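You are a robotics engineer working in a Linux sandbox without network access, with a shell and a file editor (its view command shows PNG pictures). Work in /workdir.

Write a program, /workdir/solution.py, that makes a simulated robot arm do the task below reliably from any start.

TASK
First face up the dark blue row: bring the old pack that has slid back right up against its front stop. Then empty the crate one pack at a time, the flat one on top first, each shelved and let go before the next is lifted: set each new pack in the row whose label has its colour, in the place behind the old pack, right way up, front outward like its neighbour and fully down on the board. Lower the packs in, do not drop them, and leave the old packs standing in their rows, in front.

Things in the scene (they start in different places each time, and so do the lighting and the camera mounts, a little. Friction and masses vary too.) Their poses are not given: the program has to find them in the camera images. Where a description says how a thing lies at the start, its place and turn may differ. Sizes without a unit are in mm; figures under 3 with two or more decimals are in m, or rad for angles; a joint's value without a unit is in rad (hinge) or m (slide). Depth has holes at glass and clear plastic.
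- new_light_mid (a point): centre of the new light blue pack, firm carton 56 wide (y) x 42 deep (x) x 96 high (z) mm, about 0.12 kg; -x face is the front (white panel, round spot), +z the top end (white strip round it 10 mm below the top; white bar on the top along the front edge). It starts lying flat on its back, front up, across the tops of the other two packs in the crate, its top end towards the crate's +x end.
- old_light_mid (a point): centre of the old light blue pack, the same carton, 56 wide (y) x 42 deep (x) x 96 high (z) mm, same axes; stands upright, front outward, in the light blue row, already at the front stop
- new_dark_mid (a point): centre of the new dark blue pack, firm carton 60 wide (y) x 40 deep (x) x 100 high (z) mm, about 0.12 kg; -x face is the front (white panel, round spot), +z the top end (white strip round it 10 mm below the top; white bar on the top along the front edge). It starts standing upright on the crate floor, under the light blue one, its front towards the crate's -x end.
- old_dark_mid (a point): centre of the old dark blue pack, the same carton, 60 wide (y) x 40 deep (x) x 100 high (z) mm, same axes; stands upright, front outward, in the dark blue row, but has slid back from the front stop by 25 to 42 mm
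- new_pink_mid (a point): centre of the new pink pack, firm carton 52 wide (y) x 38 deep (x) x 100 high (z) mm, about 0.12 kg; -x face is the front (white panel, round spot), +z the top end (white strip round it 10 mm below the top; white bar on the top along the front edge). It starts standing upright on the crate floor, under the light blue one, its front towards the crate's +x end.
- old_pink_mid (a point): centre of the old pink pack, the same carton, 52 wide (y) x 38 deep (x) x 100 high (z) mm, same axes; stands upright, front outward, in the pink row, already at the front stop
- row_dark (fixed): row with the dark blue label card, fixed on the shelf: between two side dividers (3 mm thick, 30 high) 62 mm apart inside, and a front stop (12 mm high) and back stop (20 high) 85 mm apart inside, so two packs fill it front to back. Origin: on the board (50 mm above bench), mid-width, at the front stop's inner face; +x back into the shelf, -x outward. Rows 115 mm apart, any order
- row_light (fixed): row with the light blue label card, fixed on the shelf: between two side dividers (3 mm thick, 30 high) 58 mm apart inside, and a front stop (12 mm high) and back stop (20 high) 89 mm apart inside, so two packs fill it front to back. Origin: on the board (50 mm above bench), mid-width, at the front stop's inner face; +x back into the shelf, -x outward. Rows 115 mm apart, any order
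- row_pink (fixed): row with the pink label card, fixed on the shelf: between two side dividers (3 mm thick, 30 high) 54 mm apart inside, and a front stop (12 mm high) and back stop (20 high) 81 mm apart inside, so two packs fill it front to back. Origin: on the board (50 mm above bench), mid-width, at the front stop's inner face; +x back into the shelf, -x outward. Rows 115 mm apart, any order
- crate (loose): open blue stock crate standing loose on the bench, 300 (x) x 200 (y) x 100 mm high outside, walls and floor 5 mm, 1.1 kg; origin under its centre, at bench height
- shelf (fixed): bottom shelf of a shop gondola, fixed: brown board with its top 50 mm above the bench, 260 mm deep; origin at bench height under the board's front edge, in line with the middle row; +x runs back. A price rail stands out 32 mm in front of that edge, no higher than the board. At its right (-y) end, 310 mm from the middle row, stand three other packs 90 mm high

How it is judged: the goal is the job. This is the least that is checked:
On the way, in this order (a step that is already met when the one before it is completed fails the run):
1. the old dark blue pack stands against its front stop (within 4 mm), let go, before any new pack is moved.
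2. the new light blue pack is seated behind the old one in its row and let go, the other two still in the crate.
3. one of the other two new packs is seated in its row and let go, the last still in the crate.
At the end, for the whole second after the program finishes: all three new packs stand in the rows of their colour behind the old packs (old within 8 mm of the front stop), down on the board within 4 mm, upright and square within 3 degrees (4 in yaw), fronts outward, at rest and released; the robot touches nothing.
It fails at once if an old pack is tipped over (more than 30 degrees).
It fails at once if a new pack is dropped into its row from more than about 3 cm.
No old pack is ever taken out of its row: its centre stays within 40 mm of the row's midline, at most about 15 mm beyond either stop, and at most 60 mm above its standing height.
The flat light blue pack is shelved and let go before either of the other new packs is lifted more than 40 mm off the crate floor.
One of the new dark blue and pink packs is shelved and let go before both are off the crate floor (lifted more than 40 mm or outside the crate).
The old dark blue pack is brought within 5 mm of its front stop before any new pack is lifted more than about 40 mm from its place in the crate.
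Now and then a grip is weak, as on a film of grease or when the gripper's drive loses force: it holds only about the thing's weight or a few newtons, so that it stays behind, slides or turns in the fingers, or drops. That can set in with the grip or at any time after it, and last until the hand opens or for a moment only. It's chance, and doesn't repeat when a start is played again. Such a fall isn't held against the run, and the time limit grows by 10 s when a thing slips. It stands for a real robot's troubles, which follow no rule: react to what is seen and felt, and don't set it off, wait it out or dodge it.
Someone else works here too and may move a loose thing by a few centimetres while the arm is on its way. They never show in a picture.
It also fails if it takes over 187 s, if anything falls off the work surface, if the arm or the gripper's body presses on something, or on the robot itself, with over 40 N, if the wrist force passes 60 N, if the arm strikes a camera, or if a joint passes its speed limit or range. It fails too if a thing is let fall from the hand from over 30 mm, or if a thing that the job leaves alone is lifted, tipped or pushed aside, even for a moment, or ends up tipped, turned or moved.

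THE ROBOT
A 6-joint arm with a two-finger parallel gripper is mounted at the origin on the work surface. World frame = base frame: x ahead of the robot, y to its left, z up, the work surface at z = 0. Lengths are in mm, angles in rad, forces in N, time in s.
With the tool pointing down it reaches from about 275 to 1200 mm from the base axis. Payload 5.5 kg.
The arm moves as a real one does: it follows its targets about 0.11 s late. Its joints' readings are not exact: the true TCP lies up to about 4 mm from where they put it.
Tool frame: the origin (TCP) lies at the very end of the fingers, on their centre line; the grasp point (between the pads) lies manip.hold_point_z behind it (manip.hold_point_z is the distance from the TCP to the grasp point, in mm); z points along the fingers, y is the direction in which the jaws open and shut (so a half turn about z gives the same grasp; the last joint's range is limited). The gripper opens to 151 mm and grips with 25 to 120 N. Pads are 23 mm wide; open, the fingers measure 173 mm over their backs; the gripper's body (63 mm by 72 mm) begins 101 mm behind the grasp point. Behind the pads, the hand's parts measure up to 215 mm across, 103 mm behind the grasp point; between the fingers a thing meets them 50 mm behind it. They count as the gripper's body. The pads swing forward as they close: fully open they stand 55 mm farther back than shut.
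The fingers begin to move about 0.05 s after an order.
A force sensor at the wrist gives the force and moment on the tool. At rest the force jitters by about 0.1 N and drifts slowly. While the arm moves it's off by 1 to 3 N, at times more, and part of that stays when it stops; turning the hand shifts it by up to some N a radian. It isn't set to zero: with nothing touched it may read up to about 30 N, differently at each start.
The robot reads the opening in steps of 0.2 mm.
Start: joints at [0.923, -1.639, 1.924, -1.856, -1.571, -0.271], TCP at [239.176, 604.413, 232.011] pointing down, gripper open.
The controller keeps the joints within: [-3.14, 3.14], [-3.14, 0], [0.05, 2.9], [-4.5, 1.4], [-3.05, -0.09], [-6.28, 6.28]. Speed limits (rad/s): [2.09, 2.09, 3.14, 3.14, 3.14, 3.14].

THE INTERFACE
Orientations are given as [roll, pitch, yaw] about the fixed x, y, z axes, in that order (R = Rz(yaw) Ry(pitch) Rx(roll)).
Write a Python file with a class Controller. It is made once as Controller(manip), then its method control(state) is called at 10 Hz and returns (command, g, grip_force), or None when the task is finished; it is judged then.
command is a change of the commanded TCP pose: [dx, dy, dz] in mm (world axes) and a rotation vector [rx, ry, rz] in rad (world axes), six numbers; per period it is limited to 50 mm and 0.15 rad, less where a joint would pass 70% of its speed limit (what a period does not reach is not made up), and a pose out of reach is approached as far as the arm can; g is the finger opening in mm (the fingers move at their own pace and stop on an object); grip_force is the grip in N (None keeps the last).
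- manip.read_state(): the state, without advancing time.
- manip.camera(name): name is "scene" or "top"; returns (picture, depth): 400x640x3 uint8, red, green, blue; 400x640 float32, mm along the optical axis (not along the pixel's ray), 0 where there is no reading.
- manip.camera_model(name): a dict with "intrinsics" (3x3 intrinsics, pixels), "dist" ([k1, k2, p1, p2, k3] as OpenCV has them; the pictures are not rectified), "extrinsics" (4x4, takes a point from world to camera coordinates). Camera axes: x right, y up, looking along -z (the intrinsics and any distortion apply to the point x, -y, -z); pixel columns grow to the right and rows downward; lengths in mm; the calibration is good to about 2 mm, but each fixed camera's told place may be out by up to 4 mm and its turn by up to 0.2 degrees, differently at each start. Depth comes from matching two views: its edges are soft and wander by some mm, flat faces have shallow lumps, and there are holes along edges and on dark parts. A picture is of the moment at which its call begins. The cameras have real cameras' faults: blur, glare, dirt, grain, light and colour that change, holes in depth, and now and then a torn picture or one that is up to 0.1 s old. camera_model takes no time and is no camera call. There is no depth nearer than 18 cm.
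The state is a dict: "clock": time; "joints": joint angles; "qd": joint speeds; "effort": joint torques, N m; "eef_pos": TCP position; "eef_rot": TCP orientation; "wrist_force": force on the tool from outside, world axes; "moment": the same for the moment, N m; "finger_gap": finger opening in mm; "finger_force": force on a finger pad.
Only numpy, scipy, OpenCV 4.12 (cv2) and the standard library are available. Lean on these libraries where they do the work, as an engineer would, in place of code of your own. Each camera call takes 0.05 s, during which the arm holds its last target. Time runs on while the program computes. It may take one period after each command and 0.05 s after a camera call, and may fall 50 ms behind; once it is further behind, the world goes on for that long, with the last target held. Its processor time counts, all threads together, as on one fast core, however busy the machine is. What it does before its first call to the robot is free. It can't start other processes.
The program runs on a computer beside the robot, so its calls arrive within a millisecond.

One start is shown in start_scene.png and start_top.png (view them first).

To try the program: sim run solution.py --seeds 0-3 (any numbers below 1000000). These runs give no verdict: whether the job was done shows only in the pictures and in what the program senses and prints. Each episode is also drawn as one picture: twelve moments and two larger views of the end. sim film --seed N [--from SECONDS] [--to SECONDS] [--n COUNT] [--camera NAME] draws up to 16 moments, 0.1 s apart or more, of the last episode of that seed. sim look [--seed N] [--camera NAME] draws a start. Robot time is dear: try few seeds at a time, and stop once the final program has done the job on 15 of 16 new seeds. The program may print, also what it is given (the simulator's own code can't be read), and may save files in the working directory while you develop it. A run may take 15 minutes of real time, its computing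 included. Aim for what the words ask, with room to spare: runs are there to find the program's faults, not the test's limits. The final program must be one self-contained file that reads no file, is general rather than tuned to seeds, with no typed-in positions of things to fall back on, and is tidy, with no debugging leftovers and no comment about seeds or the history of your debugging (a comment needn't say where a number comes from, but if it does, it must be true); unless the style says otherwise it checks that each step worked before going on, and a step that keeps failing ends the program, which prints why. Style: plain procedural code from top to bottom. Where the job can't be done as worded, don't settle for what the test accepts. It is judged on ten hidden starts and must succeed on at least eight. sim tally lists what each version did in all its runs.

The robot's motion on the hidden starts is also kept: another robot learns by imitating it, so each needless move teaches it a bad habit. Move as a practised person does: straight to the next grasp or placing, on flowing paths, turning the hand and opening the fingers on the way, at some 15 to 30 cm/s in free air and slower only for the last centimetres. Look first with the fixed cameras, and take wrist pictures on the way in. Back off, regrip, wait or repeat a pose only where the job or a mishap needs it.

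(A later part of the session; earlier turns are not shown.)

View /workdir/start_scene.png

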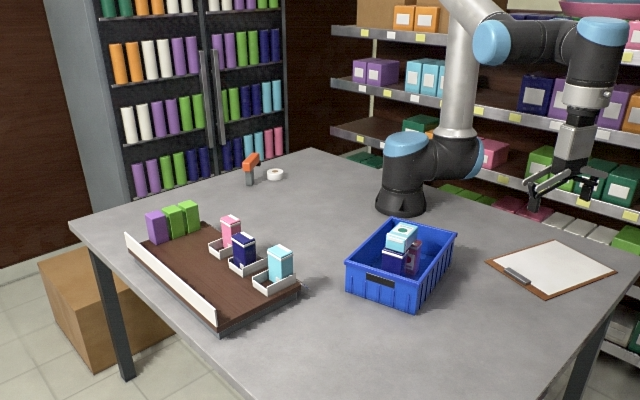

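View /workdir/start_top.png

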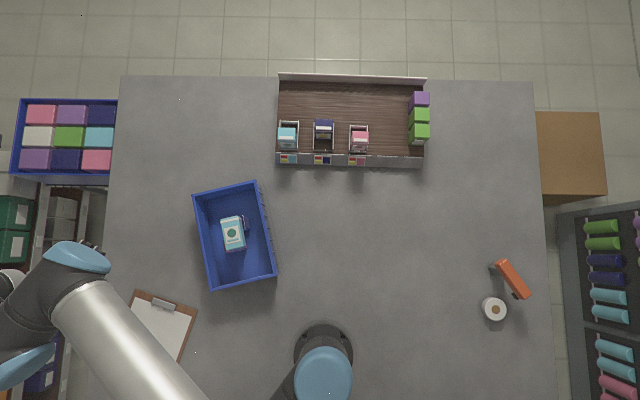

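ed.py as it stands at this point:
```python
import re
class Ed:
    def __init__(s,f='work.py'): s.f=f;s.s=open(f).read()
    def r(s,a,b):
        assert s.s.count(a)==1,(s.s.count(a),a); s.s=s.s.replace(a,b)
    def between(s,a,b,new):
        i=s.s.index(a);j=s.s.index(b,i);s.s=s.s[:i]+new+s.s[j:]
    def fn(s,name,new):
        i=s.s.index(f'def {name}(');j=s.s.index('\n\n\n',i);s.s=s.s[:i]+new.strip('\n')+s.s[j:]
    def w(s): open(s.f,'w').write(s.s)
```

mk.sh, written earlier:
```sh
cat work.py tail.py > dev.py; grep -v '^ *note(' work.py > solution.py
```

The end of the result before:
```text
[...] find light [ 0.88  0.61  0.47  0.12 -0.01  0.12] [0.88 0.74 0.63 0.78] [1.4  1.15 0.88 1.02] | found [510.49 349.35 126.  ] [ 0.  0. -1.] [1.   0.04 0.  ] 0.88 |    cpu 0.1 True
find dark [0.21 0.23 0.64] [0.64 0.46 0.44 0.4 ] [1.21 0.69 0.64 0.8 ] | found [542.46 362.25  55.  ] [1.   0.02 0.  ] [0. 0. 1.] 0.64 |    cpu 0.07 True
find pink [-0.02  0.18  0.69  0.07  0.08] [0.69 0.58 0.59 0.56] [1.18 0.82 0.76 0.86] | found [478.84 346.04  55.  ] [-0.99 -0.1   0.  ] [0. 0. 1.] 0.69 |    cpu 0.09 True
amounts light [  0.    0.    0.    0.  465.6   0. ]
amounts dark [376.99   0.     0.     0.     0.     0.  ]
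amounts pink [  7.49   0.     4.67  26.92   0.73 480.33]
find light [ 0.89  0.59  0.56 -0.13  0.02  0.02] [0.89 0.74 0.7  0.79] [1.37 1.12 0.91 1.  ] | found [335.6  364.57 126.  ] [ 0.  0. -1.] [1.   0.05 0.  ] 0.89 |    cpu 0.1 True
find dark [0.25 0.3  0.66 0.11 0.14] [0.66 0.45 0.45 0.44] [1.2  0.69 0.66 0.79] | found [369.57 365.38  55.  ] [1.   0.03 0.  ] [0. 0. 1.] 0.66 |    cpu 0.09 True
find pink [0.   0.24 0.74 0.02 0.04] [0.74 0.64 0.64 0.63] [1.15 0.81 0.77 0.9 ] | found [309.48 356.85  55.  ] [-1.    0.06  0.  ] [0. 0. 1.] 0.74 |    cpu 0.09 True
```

```bash
cd /workdir; python3 - <<'E'
from ed import *
e=Ed()
e.between("    fits = [found for blob","    if not fits:",'''    fits = []
    for blob in blobs(cv2.dilate(np.uint8(mask), np.ones((3, 3))), least=110)[:4]:
        fits += resting_fits(job, name, top, points[blob & mask])
        if any(score > .55 for _, score in fits):
            break
''')
e.w()
E
cat > drop.py <<'E'

_D = Controller
_carry = carry
def carry(job, name, hold, hover):
    if name in DBG.victims:
        DBG.victims.remove(name); DBG.at = job.state['clock'] + DBG.rng.uniform(0, 1.8); DBG.n = DBG.rng.choice([1, 3, 3]); note('HARNESS', name, DBG.at, DBG.n)
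    return (yield from _carry(job, name, hold, hover))
class Controller(_D):
    def __init__(s, m):
        super().__init__(m); DBG.rng = np.random.default_rng(int(s.id)); DBG.victims = ['light', str(DBG.rng.choice(['pink', 'dark']))]; DBG.at = 1e9
    def control(s, st):
        c = super().control(st)
        if c is not None and DBG.at < st['clock'] <= DBG.at + .3 and s.job.held:
            return c[0], s.job.held + (4 if DBG.n > 1 else -.03), c[2]
        return c
E
cat > go.sh <<'E'
# usage: go.sh seeds [extra]
sh mk.sh; cat dev.py $2 > devx.py; sim run devx.py --seeds $1 > o.txt 2>&1
E
cat > show.sh <<'E'
cut -c1-170 o.txt | grep -vE 'scene err|printed|drawn|0.0 cpu|0.0 crate|slid back|grip -[01]\...* 4|  shift|seated' | sed 's/(forces.*limit)//; s/ crate \[.*//'
E
mkdir -p keep; sh go.sh 13-16 drop.py; sh show.sh
```

```text
seed 13: ran (47.79 s, 0.14 s of it while the program computed)
  peaks : {'wrist_N': 39.62, 'joint_speed': 0.51}
    0.0 id 330249
    6.0 touch [-5.53 -7.38] 1.85 59.03
    7.3 pull 37.82 -0.61 4.22 0.24
    8.2 find light [0.84 0.59 0.56] [0.84 0.72 0.62 0.73] [1.32 1.1  0.82 0.94]
    8.2 found [447.73 280.05 126.  ] [ 0.  0. -1.] [1.   0.09 0.  ] 0.84
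    9.5 again light (array([ 0.75, -1.75,  0.  ]), array([ 0.  , -0.  ,  0.03])) 0.30 0.32
    11.1 HARNESS light 12.75 1
    13.0 hold light 0.44 0.44 turn deg 4.06
    13.0 >>>> the light pack has shifted in the fingers
    13.7 hold light 0.41 0.43 turn deg -0.74
    17.8 contact -1.72 [-0.7   0.4   3.32] [-13.13 -27.39   0.  ]
    18.6 find dark [0.22 0.26 0.66] [0.66 0.46 0.46 0.41] [1.18 0.65 0.61 0.74]
    18.6 found [476.77 299.2   55.  ] [ 1.   -0.01  0.  ] [0. 0. 1.] 0.66
    20.4 again dark (array([-0.25, -2.25,  0.  ]), array([ 0.  ,  0.  , -0.02])) 0.49 0.50
    23.9 hold dark 0.49 0.50 turn deg -0.35
    27.8 contact 0.23 [-3.19  0.23 12.56] [ 3.76  3.37 -0.  ]
    28.5 find pink [-0.1   0.08  0.68] [0.68 0.58 0.58 0.56] [1.17 0.81 0.77 0.9 ]
    28.5 lean (array([-17.7 ,   4.04,   1.15]), array([0.08, 0.36, 0.  ]))
    28.5 found [416.52 275.62  55.  ] [-1.   -0.04  0.  ] [0. 0. 1.] 0.68
    30.1 again pink (array([ 1.  , -2.75,  0.  ]), array([ 0.  ,  0.  , -0.01])) 0.55 0.56
    32.1 HARNESS pink 32.13 3
    32.7 >>>> shelving pink: the pack has slipped out of the fingers
    33.2 still there 0.57 (array([  2.25, -18.75,   0.  ]), array([0., 0., 0.]))
    35.0 find pink [0.03 0.16 0.64] [0.64 0.54 0.54 0.52] [1.16 0.79 0.74 0.88]
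    35.0 lean (array([-13.72,  -3.95,  -0.98]), array([-0.08,  0.28, -0.  ]))
    35.0 found [417.36 259.55  55.  ] [-1.   -0.03  0.  ] [0. 0. 1.] 0.64
    36.8 again pink (array([ 1.25, -2.75,  0.  ]), array([0.  , 0.  , 0.01])) 0.53 0.55
    41.7 hold pink 0.47 0.47 turn deg -0.90
    45.5 contact 0.57 [-2.44  2.26 15.54] [ -9.91 -15.47   0.  ]
    46.1 >>>> all three packs are shelved
seed 14: ran (54.44 s, 0.19 s of it while the program computed)
  peaks : {'wrist_N': 23.22, 'joint_speed': 0.66}
    0.0 id 327380
    6.5 touch [-5.42 -7.33] 1.90 59.27
    7.9 pull 40.06 -1.36 3.03 0.21
    8.8 find light [0.94 0.66 0.61] [0.94 0.84 0.74 0.84] [1.48 1.28 0.98 1.07]
    8.8 found [368.17 386.26 126.  ] [ 0.  0. -1.] [0.99 0.11 0.  ] 0.94
    11.5 again light (array([-1.5 , -2.25,  0.  ]), array([-0.  , -0.  ,  0.02])) 0.30 0.33
    13.2 HARNESS light 14.53 3
    15.0 >>>> shelving light: the pack has slipped out of the fingers
    15.5 still there -0.20 (array([0.  , 0.25, 0.  ]), array([ 0.  , -0.  ,  0.39]))
    15.5 find light [0.05 0.03 0.17] [0.05 0.06 0.07 0.06 0.17 0.11 0.11 0.07] [0.13 0.14 0.15 0.13 0.19 0.18 0.16 0.06]
    15.5 cpu 0.17
    17.5 find light [0.72 0.36] [0.72 0.65 0.66 0.75] [1.03 0.92 0.92 1.07]
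    17.5 found [665.03  30.93  21.  ] [ 0. -0.  1.] [-0.99  0.14  0.  ] 0.75
    19.8 again light (array([ 0. , -0.5,  0. ]), array([-0.  , -0.  ,  0.02])) 0.65 0.67
    23.8 hold light 0.43 0.43 turn deg -1.53
    27.6 contact 1.71 [-0.45  3.54 14.32] [  3.37 -18.21   0.  ]
    28.3 find dark [0.21 0.27 0.64] [0.64 0.45 0.45 0.45] [1.14 0.63 0.61 0.78]
    28.3 found [404.04 391.76  55.  ] [0.99 0.11 0.  ] [0. 0. 1.] 0.64
    31.4 again dark (array([-0.25, -2.25,  0.  ]), array([0.  , 0.  , 0.06])) 0.49 0.51
    33.4 HARNESS dark 33.53 1
    36.3 hold dark 0.52 0.53 turn deg 1.49
    40.0 contact 1.54 [-2.25  2.23 13.08] [-14.42  30.37   0.  ]
    40.8 find pink [0.   0.28 0.74] [0.74 0.63 0.63 0.61] [1.32 0.93 0.89 1.05]
    40.8 found [343.93 371.81  55.  ] [-0.99 -0.11  0.  ] [0. 0. 1.] 0.74
    43.6 again pink (array([-3.25, -3.5 ,  0.  ]), array([0.  , 0.  , 0.05])) 0.63 0.64
    48.4 hold pink 0.50 0.50 turn deg -1.00
    52.2 contact 2.06 [-4.04  2.98 19.78] [  3.83 -17.42   0.  ]
    52.7 >>>> all three packs are shelved
seed 15: ran (69.98 s, 0.28 s of it while the program computed)
  peaks : {'wrist_N': 36.14, 'joint_speed': 0.48}
    0.0 id 302253
    6.2 touch [-4.41 -6.35] 1.93 59.27
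    7.4 pull 32.91 -0.85 2.07 0.12
    8.3 find light [0.85 0.58 0.53] [0.85 0.74 0.67 0.74] [1.35 1.15 0.91 0.97]
    8.3 found [327.72 358.13 126.  ] [ 0. -0. -1.] [ 0.97 -0.25  0.  ] 0.85
    10.2 again light (array([ 0.5, -1. ,  0. ]), array([-0.  ,  0.  , -0.01])) 0.64 0.65
    11.9 HARNESS light 12.48 1
    14.1 hold light 0.52 0.52 turn deg 0.30
    17.9 contact 2.41 [-2.99  0.36 15.51] [ -4.94 -25.12   0.  ]
    18.6 find pink [-0.08  0.2   0.66] [0.66 0.56 0.56 0.53] [1.19 0.83 0.78 0.91]
    18.6 found [359.85 346.48  55.  ] [-0.99  0.16  0.  ] [0. 0. 1.] 0.66
    20.5 again pink (array([-1. , -1.5,  0. ]), array([ 0.  ,  0.  , -0.02])) 0.53 0.57
    25.4 hold pink 0.51 0.52 turn deg -1.16
    29.2 contact 0.61 [-3.47  1.88 15.85] [ 12.79 -20.38   0.  ]
    30.0 find dark [0.15 0.19 0.58] [0.58 0.4  0.4  0.39] [1.13 0.62 0.6  0.78]
    30.0 found [297.29 352.4   55.  ] [ 0.98 -0.2   0.  ] [0. 0. 1.] 0.58
    32.5 again dark (array([-1.25, -3.25,  0.  ]), array([ 0.  ,  0.  , -0.03])) 0.61 0.62
    34.4 HARNESS dark 35.57 3
    36.1 >>>> shelving dark: the pack has slipped out of the fingers
    36.6 still there -0.08 (array([-3. ,  2.5,  0. ]), array([ 0. ,  0. , -0.1]))
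    38.8 find dark [0.34 0.63] [0.63 0.47 0.46 0.64] [0.75 0.54 0.58 0.75]
    38.8 found [557.4   19.23  30.  ] [-0.96  0.26  0.  ] [-0.26 -0.96  0.  ] 0.64
    41.0 again dark (array([ 0.5 , -0.75,  0.  ]), array([ 0.  , -0.  , -0.04])) 0.43 0.47
    43.1 rest [480.   0.  50.] [-1.  0.  0.] [0. 0. 1.]
    44.8 hold dark 0.52 0.52 turn deg -1.05
    47.7 >>>> shelving dark: the pack needs a better grasp
    48.8 still there 0.63 (array([-1.5,  0.5,  0. ]), array([ 0.  ,  0.  , -0.12]))
    48.8 find dark [0.11 0.18 0.42] [0.42 0.29 0.29 0.26] [0.91 0.52 0.49 0.78]
    48.8 lean (array([-13.3 ,  27.51,  19.85]), array([0.59, 0.29, 0.  ]))
    48.8 cpu 0.20
    50.8 find dark [0.15 0.2  0.63] [0.63 0.41 0.39 0.35] [1.15 0.65 0.63 0.9 ]
    50.8 lean (array([-13.22, -17.95,   8.63]), array([-0.37,  0.27,  0.  ]))
    50.8 cpu 0.17
    54.7 find dark [-0.13  0.11  0.72] [0.72 0.51 0.5  0.45] [1.23 0.78 0.73 0.99]
    54.7 found [479.56   2.05  50.  ] [1.   0.01 0.  ] [0. 0. 1.] 0.72
    60.0 again dark (array([-0.75, -1.25,  0.  ]), array([ 0.  ,  0.  , -0.11])) 0.70 0.75
    63.7 hold dark 0.47 0.49 turn deg 1.41
    67.7 contact -1.36 [-3.53  0.7  14.7 ] [ 26.41 -11.82   0.  ]
    68.3 >>>> all three packs are shelved
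seed 16: ran (42.33 s, 0.13 s of it while the program computed)
  peaks : {'wrist_N': 18.73, 'joint_speed': 0.49}
    0.0 id 308309
    6.4 touch [-0.85  1.22] 2.07 59.27
    7.6 pull 26.37 -1.77 5.02 0.34
    8.5 find light [0.69 0.53 0.44] [0.69 0.56 0.53 0.62] [1.14 0.89 0.7  0.8 ]
    8.5 found [525.81 318.84 126.  ] [ 0. -0. -1.] [ 1.   -0.01  0.  ] 0.69
    10.1 again light (array([-2.25,  0.  ,  0.  ]), array([ 0.  ,  0.  , -0.03])) 0.21 0.22
    11.7 HARNESS light 12.52 1
    14.3 hold light 0.45 0.45 turn deg -1.45
    18.1 contact 1.61 [-1.7   1.45  9.2 ] [  8.17 -32.25   0.  ]
    18.8 find dark [0.25 0.25 0.57] [0.57 0.4  0.37 0.35] [1.06 0.58 0.54 0.67]
    18.8 found [557.58 330.57  55.  ] [0.99 0.16 0.  ] [0. 0. 1.] 0.57
    21.3 again dark (array([-3.25, -1.  ,  0.  ]), array([ 0.  ,  0.  , -0.01])) 0.48 0.51
    23.3 HARNESS dark 23.60 1
    25.1 hold dark 0.40 0.40 turn deg 1.35
    28.9 contact 0.66 [-4.37  1.07 17.11] [17.83  3.74 -0.  ]
    29.7 find pink [-0.03  0.18  0.59] [0.59 0.51 0.53 0.52] [1.03 0.71 0.68 0.81]
    29.7 lean (array([-6.84,  4.7 , -1.71]), array([0.09, 0.14, 0.  ]))
    29.7 found [495.7  304.31  55.  ] [-1.   -0.07  0.  ] [0. 0. 1.] 0.59
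    31.4 again pink (array([-2.5 ,  0.75,  0.  ]), array([0.  , 0.  , 0.09])) 0.37 0.37
    36.2 hold pink 0.46 0.47 turn deg -0.65
    40.1 contact 0.87 [-3.08  2.34 17.45] [  1.73 -24.52   0.  ]
    40.6 >>>> all three packs are shelved
4 run
```

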